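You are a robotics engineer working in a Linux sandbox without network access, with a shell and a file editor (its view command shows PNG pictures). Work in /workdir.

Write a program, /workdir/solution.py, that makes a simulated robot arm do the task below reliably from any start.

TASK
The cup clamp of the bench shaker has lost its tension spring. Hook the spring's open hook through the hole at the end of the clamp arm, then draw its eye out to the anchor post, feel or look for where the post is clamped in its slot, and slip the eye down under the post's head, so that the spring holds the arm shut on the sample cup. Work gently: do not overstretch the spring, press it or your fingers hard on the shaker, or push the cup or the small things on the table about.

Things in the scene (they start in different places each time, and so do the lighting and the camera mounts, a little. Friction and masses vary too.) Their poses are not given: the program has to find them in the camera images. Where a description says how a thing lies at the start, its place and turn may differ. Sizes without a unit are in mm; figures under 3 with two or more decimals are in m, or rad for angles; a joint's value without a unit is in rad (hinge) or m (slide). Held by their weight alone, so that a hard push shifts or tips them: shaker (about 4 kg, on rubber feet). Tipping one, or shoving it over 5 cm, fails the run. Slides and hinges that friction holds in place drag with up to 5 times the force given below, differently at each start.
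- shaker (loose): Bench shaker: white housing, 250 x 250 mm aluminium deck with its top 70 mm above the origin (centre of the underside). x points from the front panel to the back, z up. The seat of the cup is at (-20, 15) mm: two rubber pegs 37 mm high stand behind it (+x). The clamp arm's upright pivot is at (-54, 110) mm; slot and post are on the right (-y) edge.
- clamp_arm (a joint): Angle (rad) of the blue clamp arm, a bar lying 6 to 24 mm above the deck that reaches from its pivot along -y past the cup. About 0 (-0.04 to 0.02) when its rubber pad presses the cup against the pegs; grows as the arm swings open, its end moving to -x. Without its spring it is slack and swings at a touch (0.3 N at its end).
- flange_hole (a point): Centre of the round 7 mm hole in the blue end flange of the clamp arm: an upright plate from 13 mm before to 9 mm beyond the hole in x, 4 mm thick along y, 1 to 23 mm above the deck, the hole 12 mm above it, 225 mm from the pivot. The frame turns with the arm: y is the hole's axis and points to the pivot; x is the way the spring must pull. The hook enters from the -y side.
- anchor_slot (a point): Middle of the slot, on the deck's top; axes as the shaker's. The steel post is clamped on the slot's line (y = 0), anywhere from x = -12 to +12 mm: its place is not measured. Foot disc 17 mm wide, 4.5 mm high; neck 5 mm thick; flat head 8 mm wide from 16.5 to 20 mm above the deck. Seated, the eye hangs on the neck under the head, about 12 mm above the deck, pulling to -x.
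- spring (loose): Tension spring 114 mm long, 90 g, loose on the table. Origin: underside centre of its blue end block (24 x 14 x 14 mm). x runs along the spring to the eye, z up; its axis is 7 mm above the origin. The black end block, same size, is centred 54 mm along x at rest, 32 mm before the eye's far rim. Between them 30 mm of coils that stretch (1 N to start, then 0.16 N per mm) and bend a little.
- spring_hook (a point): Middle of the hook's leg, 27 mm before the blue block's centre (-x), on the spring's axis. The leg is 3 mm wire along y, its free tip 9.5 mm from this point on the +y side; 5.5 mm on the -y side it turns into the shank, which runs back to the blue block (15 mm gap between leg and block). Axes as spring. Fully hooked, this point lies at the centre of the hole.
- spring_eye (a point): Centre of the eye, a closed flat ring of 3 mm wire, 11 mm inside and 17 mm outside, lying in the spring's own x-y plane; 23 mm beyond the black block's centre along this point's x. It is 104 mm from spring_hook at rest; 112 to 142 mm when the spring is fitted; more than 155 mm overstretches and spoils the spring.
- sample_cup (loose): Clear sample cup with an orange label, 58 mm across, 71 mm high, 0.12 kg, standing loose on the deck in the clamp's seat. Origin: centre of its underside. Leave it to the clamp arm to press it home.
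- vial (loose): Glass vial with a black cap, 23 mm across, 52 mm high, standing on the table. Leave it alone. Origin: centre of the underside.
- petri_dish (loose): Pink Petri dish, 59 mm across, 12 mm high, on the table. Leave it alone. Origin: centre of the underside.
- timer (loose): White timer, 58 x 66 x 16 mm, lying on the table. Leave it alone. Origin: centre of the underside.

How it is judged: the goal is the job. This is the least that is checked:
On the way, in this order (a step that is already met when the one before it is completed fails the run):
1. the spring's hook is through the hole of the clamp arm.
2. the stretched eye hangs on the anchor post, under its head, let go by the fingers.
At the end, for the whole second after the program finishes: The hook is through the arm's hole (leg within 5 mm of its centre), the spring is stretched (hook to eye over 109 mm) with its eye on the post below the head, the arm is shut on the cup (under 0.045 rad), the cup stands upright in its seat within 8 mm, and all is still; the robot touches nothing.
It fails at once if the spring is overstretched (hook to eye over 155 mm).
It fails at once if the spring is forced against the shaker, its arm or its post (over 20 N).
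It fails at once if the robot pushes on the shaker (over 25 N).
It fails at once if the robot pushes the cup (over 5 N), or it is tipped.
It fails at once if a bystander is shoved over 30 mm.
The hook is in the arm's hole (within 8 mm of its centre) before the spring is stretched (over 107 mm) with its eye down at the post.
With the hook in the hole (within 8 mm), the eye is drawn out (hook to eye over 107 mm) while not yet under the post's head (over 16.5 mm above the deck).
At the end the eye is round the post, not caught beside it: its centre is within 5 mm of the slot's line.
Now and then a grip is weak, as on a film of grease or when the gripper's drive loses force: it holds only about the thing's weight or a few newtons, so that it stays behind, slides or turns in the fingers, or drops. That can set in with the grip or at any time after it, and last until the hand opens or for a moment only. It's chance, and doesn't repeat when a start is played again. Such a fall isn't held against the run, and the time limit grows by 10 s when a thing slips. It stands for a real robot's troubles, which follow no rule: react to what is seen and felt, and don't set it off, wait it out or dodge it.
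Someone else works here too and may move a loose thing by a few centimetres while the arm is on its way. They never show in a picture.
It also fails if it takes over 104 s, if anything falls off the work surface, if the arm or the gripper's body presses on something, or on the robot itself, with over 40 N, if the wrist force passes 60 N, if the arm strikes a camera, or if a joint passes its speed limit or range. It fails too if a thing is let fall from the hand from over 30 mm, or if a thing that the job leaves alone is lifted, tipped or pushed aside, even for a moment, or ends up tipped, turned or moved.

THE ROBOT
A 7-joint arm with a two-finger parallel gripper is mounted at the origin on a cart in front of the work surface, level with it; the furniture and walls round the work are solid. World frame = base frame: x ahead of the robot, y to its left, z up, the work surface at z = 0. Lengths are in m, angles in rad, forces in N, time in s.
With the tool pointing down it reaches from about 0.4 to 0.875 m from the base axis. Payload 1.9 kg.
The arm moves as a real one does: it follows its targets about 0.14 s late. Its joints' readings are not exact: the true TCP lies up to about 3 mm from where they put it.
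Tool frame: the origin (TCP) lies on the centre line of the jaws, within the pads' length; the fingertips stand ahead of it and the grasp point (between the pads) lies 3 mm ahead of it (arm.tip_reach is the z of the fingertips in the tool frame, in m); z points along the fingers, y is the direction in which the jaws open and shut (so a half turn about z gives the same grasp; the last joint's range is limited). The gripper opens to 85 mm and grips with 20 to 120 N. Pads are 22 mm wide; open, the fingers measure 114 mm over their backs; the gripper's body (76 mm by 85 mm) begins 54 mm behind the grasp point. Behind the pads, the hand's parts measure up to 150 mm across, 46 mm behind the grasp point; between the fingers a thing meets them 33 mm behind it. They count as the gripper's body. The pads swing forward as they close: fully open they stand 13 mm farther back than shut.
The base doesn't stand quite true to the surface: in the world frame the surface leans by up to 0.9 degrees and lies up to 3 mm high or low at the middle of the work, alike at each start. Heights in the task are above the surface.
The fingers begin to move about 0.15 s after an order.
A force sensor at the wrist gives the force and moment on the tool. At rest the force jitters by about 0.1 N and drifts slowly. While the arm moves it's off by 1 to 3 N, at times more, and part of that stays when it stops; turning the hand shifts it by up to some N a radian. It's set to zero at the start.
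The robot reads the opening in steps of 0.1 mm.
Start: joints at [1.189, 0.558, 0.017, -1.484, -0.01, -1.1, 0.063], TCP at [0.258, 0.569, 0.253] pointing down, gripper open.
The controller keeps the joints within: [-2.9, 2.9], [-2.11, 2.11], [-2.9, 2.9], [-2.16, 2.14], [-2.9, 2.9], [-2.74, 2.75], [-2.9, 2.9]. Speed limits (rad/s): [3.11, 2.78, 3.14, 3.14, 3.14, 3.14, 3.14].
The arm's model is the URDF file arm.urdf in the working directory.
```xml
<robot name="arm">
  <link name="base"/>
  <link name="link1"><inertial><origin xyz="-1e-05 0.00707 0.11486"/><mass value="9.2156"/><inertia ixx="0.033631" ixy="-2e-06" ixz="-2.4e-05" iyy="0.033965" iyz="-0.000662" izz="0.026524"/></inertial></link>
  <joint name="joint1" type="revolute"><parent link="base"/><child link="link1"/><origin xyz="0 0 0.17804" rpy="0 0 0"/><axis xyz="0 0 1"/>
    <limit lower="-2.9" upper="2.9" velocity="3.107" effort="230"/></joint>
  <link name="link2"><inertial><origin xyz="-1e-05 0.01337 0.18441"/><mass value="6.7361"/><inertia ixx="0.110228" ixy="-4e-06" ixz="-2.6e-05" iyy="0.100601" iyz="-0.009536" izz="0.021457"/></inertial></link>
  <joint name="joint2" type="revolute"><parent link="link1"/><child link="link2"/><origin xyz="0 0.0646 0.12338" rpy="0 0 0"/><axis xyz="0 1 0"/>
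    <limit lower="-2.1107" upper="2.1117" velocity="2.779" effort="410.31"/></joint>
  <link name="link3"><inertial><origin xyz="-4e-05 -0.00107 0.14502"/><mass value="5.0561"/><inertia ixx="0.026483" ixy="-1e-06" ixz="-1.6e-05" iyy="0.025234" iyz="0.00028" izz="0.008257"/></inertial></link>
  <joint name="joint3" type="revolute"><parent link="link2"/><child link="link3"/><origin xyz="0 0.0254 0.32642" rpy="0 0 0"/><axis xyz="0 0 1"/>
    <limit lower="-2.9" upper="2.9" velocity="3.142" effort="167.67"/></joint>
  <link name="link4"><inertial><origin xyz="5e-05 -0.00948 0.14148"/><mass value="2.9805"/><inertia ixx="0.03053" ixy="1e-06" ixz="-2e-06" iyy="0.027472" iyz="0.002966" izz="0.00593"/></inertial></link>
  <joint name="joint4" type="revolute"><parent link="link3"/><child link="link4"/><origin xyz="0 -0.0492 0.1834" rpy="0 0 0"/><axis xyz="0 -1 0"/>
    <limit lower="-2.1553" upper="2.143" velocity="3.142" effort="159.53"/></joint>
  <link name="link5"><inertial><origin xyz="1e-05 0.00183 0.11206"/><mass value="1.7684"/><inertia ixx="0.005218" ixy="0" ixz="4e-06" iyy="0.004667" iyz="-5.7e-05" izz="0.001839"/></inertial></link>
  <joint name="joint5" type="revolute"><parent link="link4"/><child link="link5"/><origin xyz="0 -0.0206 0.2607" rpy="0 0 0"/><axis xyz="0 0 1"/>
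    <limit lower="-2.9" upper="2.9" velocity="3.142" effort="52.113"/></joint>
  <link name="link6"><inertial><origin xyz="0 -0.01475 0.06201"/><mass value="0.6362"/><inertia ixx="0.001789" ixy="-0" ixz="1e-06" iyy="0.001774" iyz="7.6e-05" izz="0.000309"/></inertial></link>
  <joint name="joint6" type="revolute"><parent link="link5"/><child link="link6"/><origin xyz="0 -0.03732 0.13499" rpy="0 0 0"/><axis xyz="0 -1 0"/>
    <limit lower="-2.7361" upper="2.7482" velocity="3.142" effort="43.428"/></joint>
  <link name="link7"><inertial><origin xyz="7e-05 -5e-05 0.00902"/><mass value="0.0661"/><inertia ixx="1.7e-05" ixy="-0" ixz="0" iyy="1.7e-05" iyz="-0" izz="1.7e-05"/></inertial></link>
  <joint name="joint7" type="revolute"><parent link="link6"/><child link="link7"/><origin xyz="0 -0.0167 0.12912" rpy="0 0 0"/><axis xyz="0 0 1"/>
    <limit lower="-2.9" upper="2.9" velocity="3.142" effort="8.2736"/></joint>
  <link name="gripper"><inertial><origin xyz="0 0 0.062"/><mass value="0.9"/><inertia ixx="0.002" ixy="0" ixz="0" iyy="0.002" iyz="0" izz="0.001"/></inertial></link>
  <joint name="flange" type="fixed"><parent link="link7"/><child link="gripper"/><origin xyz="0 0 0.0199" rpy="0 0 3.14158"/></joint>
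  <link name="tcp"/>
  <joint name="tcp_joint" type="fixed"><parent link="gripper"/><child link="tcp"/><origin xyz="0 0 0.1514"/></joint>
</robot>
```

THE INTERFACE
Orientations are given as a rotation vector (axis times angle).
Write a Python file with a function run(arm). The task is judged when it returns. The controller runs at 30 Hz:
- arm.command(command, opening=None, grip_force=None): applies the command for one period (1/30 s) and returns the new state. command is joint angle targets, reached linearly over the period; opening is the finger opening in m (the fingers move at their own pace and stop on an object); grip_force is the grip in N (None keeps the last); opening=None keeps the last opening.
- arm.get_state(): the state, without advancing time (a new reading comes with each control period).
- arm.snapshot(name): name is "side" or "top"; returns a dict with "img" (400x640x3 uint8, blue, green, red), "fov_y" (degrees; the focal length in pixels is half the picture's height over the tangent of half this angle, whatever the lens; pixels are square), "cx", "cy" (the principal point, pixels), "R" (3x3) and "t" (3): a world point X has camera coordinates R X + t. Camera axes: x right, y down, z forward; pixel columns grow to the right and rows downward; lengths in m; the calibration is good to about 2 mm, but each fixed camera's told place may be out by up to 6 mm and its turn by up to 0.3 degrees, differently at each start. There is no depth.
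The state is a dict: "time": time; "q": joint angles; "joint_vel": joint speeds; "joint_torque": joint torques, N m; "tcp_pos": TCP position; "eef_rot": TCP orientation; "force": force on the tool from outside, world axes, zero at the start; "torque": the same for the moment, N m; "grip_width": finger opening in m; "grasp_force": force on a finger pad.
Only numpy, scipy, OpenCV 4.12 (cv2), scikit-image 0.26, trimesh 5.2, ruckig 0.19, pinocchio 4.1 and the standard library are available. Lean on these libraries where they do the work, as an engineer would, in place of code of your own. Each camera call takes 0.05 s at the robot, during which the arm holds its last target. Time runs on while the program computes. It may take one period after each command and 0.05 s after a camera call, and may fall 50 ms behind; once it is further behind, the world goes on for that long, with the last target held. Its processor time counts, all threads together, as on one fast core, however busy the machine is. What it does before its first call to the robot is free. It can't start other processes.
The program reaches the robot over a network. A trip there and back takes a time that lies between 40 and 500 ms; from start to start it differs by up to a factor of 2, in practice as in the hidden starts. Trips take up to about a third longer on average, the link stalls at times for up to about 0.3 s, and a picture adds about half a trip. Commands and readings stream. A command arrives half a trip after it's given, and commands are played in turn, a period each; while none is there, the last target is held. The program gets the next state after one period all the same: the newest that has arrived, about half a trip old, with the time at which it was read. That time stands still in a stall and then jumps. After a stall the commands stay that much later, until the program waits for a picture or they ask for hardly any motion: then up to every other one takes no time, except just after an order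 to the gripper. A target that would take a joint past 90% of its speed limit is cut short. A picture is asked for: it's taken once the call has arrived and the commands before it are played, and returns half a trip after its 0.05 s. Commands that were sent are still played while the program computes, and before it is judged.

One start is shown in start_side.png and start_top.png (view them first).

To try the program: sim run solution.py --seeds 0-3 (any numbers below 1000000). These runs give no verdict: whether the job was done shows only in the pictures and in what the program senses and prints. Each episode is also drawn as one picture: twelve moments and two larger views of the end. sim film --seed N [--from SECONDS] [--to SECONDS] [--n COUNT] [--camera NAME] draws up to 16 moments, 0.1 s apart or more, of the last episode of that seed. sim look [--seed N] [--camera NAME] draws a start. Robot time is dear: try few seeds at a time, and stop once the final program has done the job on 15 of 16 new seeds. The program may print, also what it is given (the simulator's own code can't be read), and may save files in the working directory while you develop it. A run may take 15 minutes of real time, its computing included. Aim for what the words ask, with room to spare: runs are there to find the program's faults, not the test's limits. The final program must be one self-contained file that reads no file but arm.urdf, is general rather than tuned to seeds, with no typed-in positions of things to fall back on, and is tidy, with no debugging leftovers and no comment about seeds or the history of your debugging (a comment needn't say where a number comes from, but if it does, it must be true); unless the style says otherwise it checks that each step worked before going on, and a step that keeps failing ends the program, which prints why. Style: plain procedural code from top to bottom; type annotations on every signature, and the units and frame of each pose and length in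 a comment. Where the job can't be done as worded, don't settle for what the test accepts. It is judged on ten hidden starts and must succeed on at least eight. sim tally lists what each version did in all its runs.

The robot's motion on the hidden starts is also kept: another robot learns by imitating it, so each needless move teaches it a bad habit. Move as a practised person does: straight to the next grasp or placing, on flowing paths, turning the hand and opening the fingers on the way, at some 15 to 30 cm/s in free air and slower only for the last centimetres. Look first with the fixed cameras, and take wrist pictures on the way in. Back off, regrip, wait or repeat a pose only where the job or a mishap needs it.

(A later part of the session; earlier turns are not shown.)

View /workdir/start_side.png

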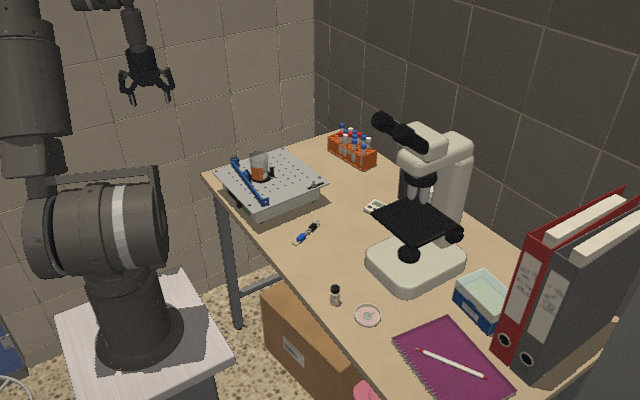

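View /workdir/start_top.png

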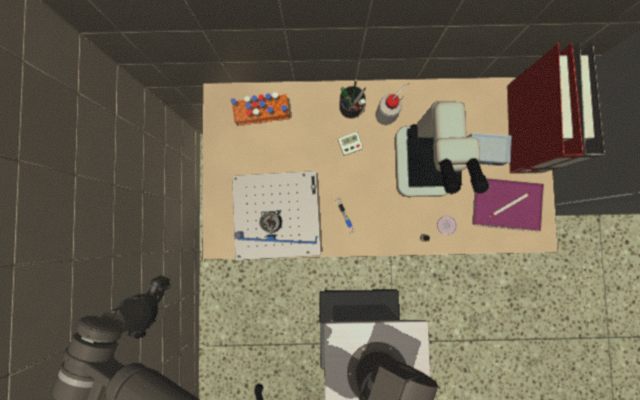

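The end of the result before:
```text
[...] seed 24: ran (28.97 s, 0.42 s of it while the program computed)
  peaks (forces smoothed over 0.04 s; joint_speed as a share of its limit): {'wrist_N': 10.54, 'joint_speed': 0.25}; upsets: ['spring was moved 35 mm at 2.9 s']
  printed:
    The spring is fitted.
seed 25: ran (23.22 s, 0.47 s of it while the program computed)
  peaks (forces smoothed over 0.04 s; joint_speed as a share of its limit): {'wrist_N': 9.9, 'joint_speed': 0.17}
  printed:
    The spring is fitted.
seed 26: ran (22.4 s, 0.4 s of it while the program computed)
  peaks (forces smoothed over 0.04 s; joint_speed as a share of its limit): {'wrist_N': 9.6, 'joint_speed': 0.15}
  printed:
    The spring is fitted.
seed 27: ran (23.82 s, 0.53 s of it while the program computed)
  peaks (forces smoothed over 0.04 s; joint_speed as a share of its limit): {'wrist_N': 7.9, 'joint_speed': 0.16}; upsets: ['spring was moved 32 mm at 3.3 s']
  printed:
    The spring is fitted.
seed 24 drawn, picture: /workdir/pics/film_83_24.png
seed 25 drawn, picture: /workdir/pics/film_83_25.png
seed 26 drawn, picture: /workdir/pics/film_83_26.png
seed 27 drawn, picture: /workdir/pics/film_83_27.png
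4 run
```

View /workdir/pics/film_83_24.png

```bash
cd /workdir && sed -n '1,90p;196,232p;336,344p;436,446p;500,640p' solution.py
```

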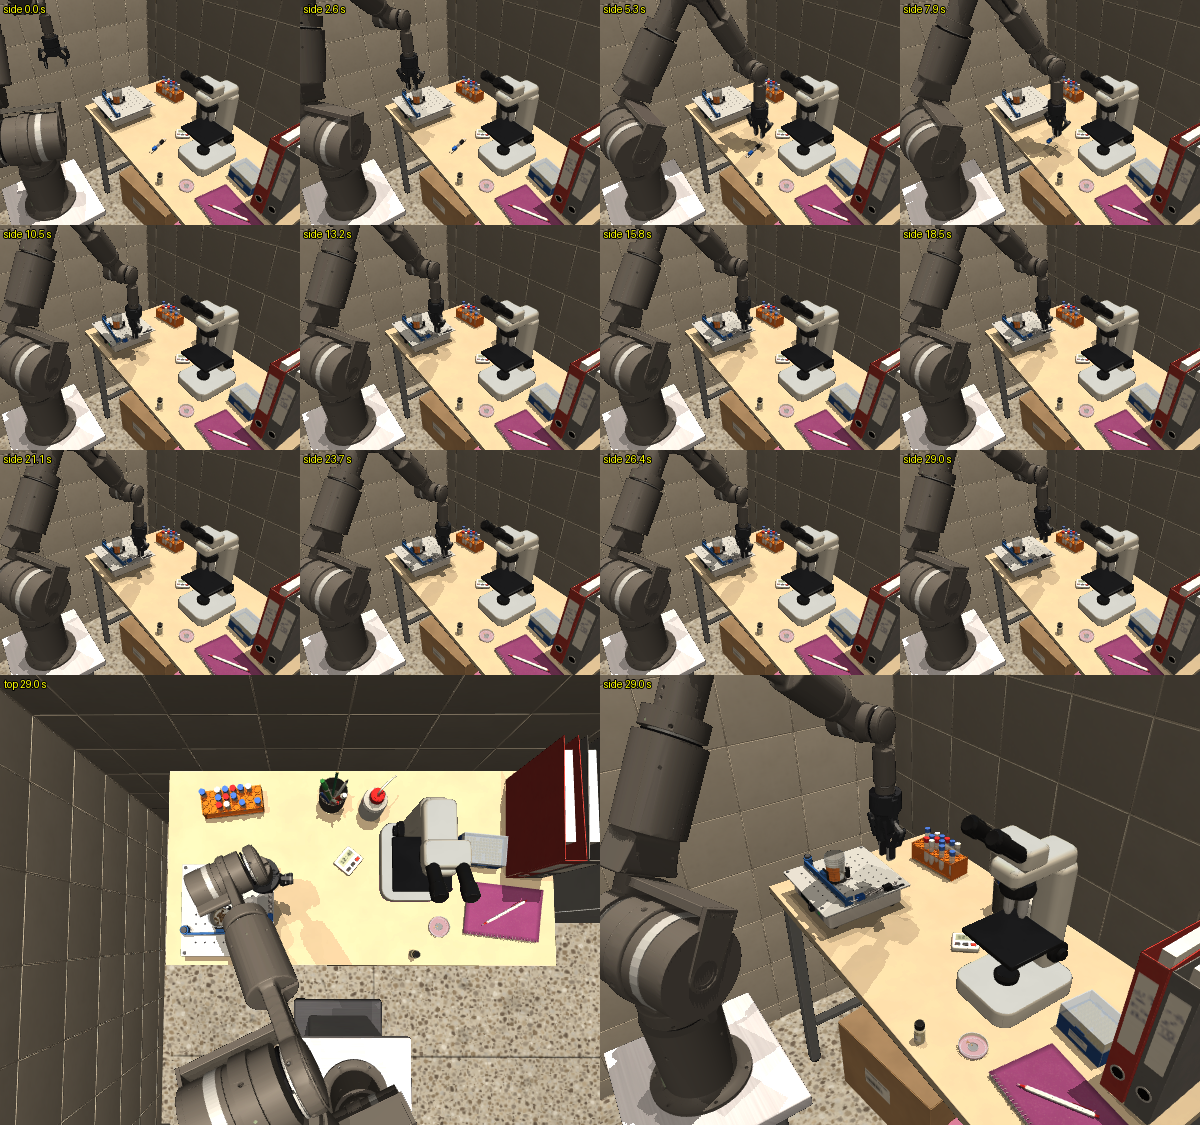

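```text
"""Fit the tension spring to the cup clamp of the bench shaker.

The spring is held by its black block for the whole job: picked up, hooked into the clamp
arm, drawn out, and lowered over the post. Things are measured by fitting box models to
the pictures; the hook and the eye go in under force guard.

Units: m, rad, N and s; `* MM` marks millimetres. Poses are 4x4 matrices. Frames:
  table   the world frame levelled onto the work surface (z = 0 on it); the default frame
  deck    the shaker's axes, origin in the middle of the deck's top
  hole    the clamp arm's axes, origin at the centre of the flange's hole
  spring  the spring's axes, origin at the centre of the black block
  hand    the tool frame turned half round x: origin at the TCP, z up along the fingers
Throughout, `hold` is the pose of the grasped spring in the hand frame, and `route` is a list
of hand poses (table frame) that leads down to a grasp.
"""
from dataclasses import dataclass, replace
from itertools import islice, product
from typing import Any, Callable, Iterator, Sequence

import cv2
import numpy as np
import pinocchio as pin
import ruckig
from numpy.typing import ArrayLike
from scipy.interpolate import BSpline
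from scipy.ndimage import gaussian_filter, map_coordinates
from scipy.optimize import least_squares
from scipy.special import ndtr
from skimage.feature import peak_local_max

Array = np.ndarray
Box = tuple[Array, Array]  # pose of the centre (table frame), edge lengths (m)

MM = 1e-3
PERIOD = 1 / 30  # s


class Mishap(Exception):
    """A step did not work."""


def pose(x: float = 0, y: float = 0, z: float = 0,
         yaw: float = 0, pitch: float = 0, roll: float = 0) -> Array:
    """Pose from a shift (m) and z-y-x angles (rad)."""
    frame = np.eye(4)
    frame[:3, :3] = pin.rpy.rpyToMatrix(roll, pitch, yaw)
    frame[:3, 3] = x, y, z
    return frame


def apply(frame: Array, points: ArrayLike) -> Array:
    """Points (m) given in `frame`, expressed in that frame's parent."""
    return np.asarray(points) @ frame[:3, :3].T + frame[:3, 3]


def local(frame: Array, points: ArrayLike) -> Array:
    """Points (m) given in the parent of `frame`, expressed in `frame`."""
    return (np.asarray(points) - frame[:3, 3]) @ frame[:3, :3]


def yaw_of(frame: Array) -> float:
    """Heading (rad) of a frame's x axis in its parent."""
    return float(np.arctan2(frame[1, 0], frame[0, 0]))


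# Table frame in the world frame (m, rad), the same at each start. The lean was measured by
# fitting the deck in pictures, the height by touching the table with the fingertips.
TABLE = pose(z=-0.2 * MM, pitch=0.0035, roll=-0.0041)
WORK_CENTRE, WORK_REACH = (0.62, 0.15), 0.3  # the square searched for the shaker; m, table frame

# The shaker. Lengths in m, deck frame; the dots and the slot were measured in pictures.
DECK_HEIGHT = 70 * MM  # above the table
DECK_HALF = 125 * MM
GRID_X, GRID_Y = np.arange(-87.5, 88, 25), np.arange(-65, 86, 25)  # mm, the deck's holes
SCREWS = list(product((-115, 115), (-88, 115)))  # mm
DOTS = np.array([(x, y, 0) for x, y in [*product(GRID_X, GRID_Y), *SCREWS]]) * MM
PIVOT = np.array([-54, 110, 12]) * MM  # at the height of the hole
ARM_LENGTH = 225 * MM  # pivot to hole
SLOT = np.array([83, -115, 0]) * MM

STAGE_HEIGHT = 150 * MM  # the microscope's stage above the table, measured in pictures

# The spring at rest. Lengths in m along x of the spring frame.
BLUE_X, HOOK_X, EYE_X = -54 * MM, -81 * MM, 23 * MM
BLOCK_HALF = 7 * MM  # half the width and height of a block
SEEN_LOW = 1.3 * MM  # how much too low the side camera puts the held blue block
PRELOAD, STIFFNESS = 1.0, 160.0  # N, N/m


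# ---------------------------------------------------------------- pictures
    return own - cover.T @ colours


def fit(view: View, model: Callable[[Array], tuple[list[Box], list[Box]]], count: int,
        channels: Array) -> tuple[Array, float]:
    """Fit `count` offsets (m, near zero) of a model to the picture; returns them and the misfit.

    The model gives all its boxes, and those whose pixels are compared. The background is
    filled in from the pixels round the model, and stray pixels are weighted down.
    """
    offsets, probe = np.zeros(count), 0.1 * MM
    for reach, tie in (4, 100), (2, 5), (1, 0.2), (1, 0.2):  # pixels; from coarse to fine
        boxes, focus = model(offsets)
        grid = window(view, focus, 5)
        pixels = grid.reshape(-1, 2)
        seen = view.image[grid[..., 1], grid[..., 0]] @ channels
        clear = render(view, boxes, pixels)[1].reshape(*grid.shape[:2], 1) ** 40 + 1e-12
        spread = cv2.GaussianBlur(np.dstack([seen * clear, clear]), (15, 15), reach)
        behind = spread[..., :-1] / spread[..., -1:]
        used = render(replace(view, blur=view.blur + 0.3 * reach), focus, pixels)[1] < 0.95
        data = [values.reshape(len(pixels), -1)[used] for values in (pixels, seen, behind)]
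        weight = np.ones(used.sum())
        for _ in range(3):
            error = misfit(view, model(offsets)[0], *data, weight, tie)
            root = np.sqrt(weight)[:, None]
            nudged = [misfit(view, model(offsets + nudge)[0], *data, weight, tie)
                      for nudge in probe * np.eye(count)]
            slopes = ((nudged - error) * root).reshape(count, -1) / probe
            change = np.linalg.lstsq(slopes.T, -(error * root).ravel(), rcond=None)[0]
            offsets = offsets + change.clip(-1.5 * MM, 1.5 * MM)
            size = np.linalg.norm(error, axis=1)
            weight = 1 / (1 + (size / (3 * np.median(size))) ** 2)
    return offsets, float(np.sqrt((error ** 2).mean()))


# ---------------------------------------------------------------- finding things

    def model(offsets: Array, start: float) -> tuple[list[Box], list[Box]]:
        slot = deck @ pose(*SLOT) @ pose(offsets[1], offsets[2])
        post = slot @ pose(start + offsets[0])
        post = post @ pose(yaw=np.arctan2(*local(post, view.camera[:3, 3])[1::-1]))
        parts = [box(slot, (-27, -4, 0), (27, 4, 0.2)), box(post, (-7.5, -7.5, 0), (7.5, 7.5, 4.5)),
                 box(post, (-2, -2.4, 4.5), (2, 2.4, 16.5)), box(post, (-3.4, -3.7, 16.5), (3.4, 3.7, 20))]
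        plate, screw = box(slot, (-42, -10, -4), (42, 45, 0)), box(slot, (28, 23, 0), (36, 31, 1))
        return [plate, screw, *parts], parts

    grid, wide = window(view, tips, 0), window(view, tips, reach)
    cells = (cv2.resize(grid.astype(np.float32), None, fx=zoom, fy=zoom)).reshape(-1, 2)
    shape = zoom * grid.shape[0], zoom * grid.shape[1]
    template = render(view, pads + links, cells)[1].reshape(shape).astype(np.float32)
    mask = (1 - render(view, tips, cells)[1]).reshape(shape).astype(np.float32)
    grey = view.image[wide[..., 1], wide[..., 0]].mean(2)
    lit = np.clip((grey - np.percentile(grey, 8) - 10) / 35, 0, 1).astype(np.float32)
    errors = cv2.matchTemplate(cv2.resize(lit, None, fx=zoom, fy=zoom), template, cv2.TM_SQDIFF, mask=mask)
    error, _, best, _ = cv2.minMaxLoc(errors / (mask ** 2).sum())
    if error > 0.25:
        raise Mishap("the fingers were not found in the picture")


def hand_pose(state: dict[str, Any]) -> Array:
    """Pose of the hand (table frame) in a reading."""
    return hand_at(state["q"])


def solve_joints(joints: Array, hand: Array) -> Array:
    """Joint angles (rad) near `joints` for a hand pose (table frame), elbow kept upright.

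    Close to the base, where the elbow can fold no further, the hand tilts a little instead.
    """
    goal = TABLE @ hand @ HALF_TURN
    limits = MODEL.upperPositionLimit - 0.02
    weights = np.repeat((1, 0.005), 3)
    joints, moving = joints.copy(), [0, 1, 3, 4, 5, 6]
    joints[2] *= 0.9
    for _ in range(5):
        jacobian = pin.computeFrameJacobian(MODEL, MODEL_DATA, joints, TCP, pin.LOCAL_WORLD_ALIGNED)
        tool = pin.updateFramePlacement(MODEL, MODEL_DATA, TCP)
        error = weights * np.append(goal[:3, 3] - tool.translation, pin.log3(goal[:3, :3] @ tool.rotation.T))
        joints[moving] += np.linalg.lstsq(weights[:, None] * jacobian[:, moving], error, rcond=None)[0]
        if joints[3] < -limits[3]:
            joints[3], moving = -limits[3], [0, 1, 4, 5, 6]
    if np.abs(error).max() > MM or (np.abs(joints) > limits).any():
        raise Mishap("a pose is out of the arm's reach")
    return joints


def nod(joints: Array, drop: float) -> Array:
    """Hand pose (table frame) `drop` (m) lower than at `joints`, by the shoulder joint alone."""
    jacobian = pin.computeFrameJacobian(MODEL, MODEL_DATA, joints, TCP, pin.LOCAL_WORLD_ALIGNED)
    return hand_at(joints - np.eye(7)[1] * drop / jacobian[2, 1])


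def curve(poses: list[Array]) -> BSpline:
    """Spline over 0..1 from the first pose to the last, rounding off those between.

    Its values are x, y, z (m), yaw, pitch and roll (rad), in the poses' frame.
    """
    points = np.array([[*p[:3, 3], *pin.rpy.matrixToRpy(p[:3, :3])[::-1]] for p in poses])
    degree = min(len(poses) - 1, 2)
    return BSpline(np.pad(np.linspace(0, 1, len(poses) - degree + 1), degree, "edge"), points, degree)


def path(poses: list[Array], speed: float) -> Iterator[Array]:
    """Poses along the curve, one a period, from rest to rest at up to `speed` (m/s)."""
    spline, along = curve(poses), np.linspace(0, 1, 200)
    strides = np.diff(spline(along), axis=0) * np.repeat((1, TURN_RADIUS), 3)
    lengths = np.append(0, np.cumsum(np.linalg.norm(strides, axis=1) + 1e-9))
    limits, profile = ruckig.InputParameter(1), ruckig.Trajectory(1)
    limits.current_position, limits.target_position = [0], [lengths[-1]]
    limits.max_velocity, limits.max_acceleration = [speed], [0.05 + 2 * speed]
    limits.max_jerk = [0.5 + 8 * speed]
    ruckig.Ruckig(1).calculate(limits, profile)
    for time in np.arange(PERIOD, profile.duration + PERIOD, PERIOD):
        done = profile.at_time(min(time, profile.duration))[0][0]
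        yield pose(*spline(np.interp(done, lengths, along)))


def step(robot: Robot, hand: Array, opening: float | None = None) -> None:
    """Command a hand pose (table frame) and finger opening (m) for one period."""
    robot.joints, robot.target = solve_joints(robot.joints, hand), hand
    state = robot.arm.command(robot.joints, opening, None if opening is None else GRIP)
    robot.stale = robot.stale + 1 if state["time"] == robot.state["time"] else 0
    robot.state = state


def glide(robot: Robot, poses: list[Array], speed: float, opening: float | None = None) -> None:
    """Move the hand on one smooth path (table frame; m/s), setting the opening (m) on the way."""
    for hand in path([robot.target, *poses], speed):
        step(robot, hand, opening)


def holding(robot: Robot) -> bool:
    """Whether the fingers are shut on something as wide as a block."""
    return 11.5 * MM < robot.state["grip_width"] < 15.5 * MM


def carry(robot: Robot, poses: list[Array], speed: float) -> None:
    """Glide with the spring in the hand (table frame; m/s); slows to a halt if it is lost."""
    route = path([robot.target, *poses], speed)
    for hand in route:
        step(robot, hand)
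        if not holding(robot):
            ahead = [hand, *islice(route, 4)]
            for share in np.sin(np.linspace(0, np.pi / 2, 7)[1:]):
                step(robot, pose(*curve([hand, ahead[-1]])(share)))
            raise Mishap("the spring slipped out of the fingers")


def changed(robot: Robot, limit: float) -> Callable[[Array], bool]:
    """A test of whether a force (N) differs from the present one by more than `limit`."""
    start = robot.state["force"]
    return lambda force: np.linalg.norm(force - start) > limit


def feel_along(robot: Robot, poses: list[Array], speed: float, blocked: Callable[[Array], bool]) -> bool:
    """Like glide, but stops at a force (N) that counts as `blocked`; True if the end was reached."""
    for hand in path([robot.target, *poses], speed):
        step(robot, hand)
        while robot.stale > 2:  # no feeling while the link stalls
            step(robot, hand)
        if blocked(robot.state["force"]):
            return False
    return True


def settle(robot: Robot, tolerance: float) -> None:
    """Hold the target until the hand is within `tolerance` (m) of it or has stuck short of it."""
    for count in range(60):
        if np.linalg.norm(hand_pose(robot.state)[:3, 3] - robot.target[:3, 3]) < tolerance:
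            return
        if count > 18 and not robot.stale and np.abs(robot.state["joint_vel"]).max() < 0.003:
            return
        step(robot, robot.target)


def set_fingers(robot: Robot, opening: float) -> None:
    """Open or shut the fingers (m) and wait until they are there or grip something."""
    for _ in range(45):
        step(robot, robot.target, opening)
        gripping = opening == 0 and robot.state["grasp_force"] > 0.6 * GRIP
        if gripping or abs(robot.state["grip_width"] - opening) < 6 * MM:
            return


def look(robot: Robot) -> View:
    """A picture from the side camera; the robot's reading is brought up to date with it."""
    view = make_view(robot.arm.snapshot("side"), "side", robot.side_shift)
    robot.state = robot.arm.get_state()
    return view


# ---------------------------------------------------------------- getting at the spring

@dataclass
class Scene:
    """What is known of the bench; poses in the table frame."""
    deck: Array
    angle: float  # of the clamp arm, rad
```

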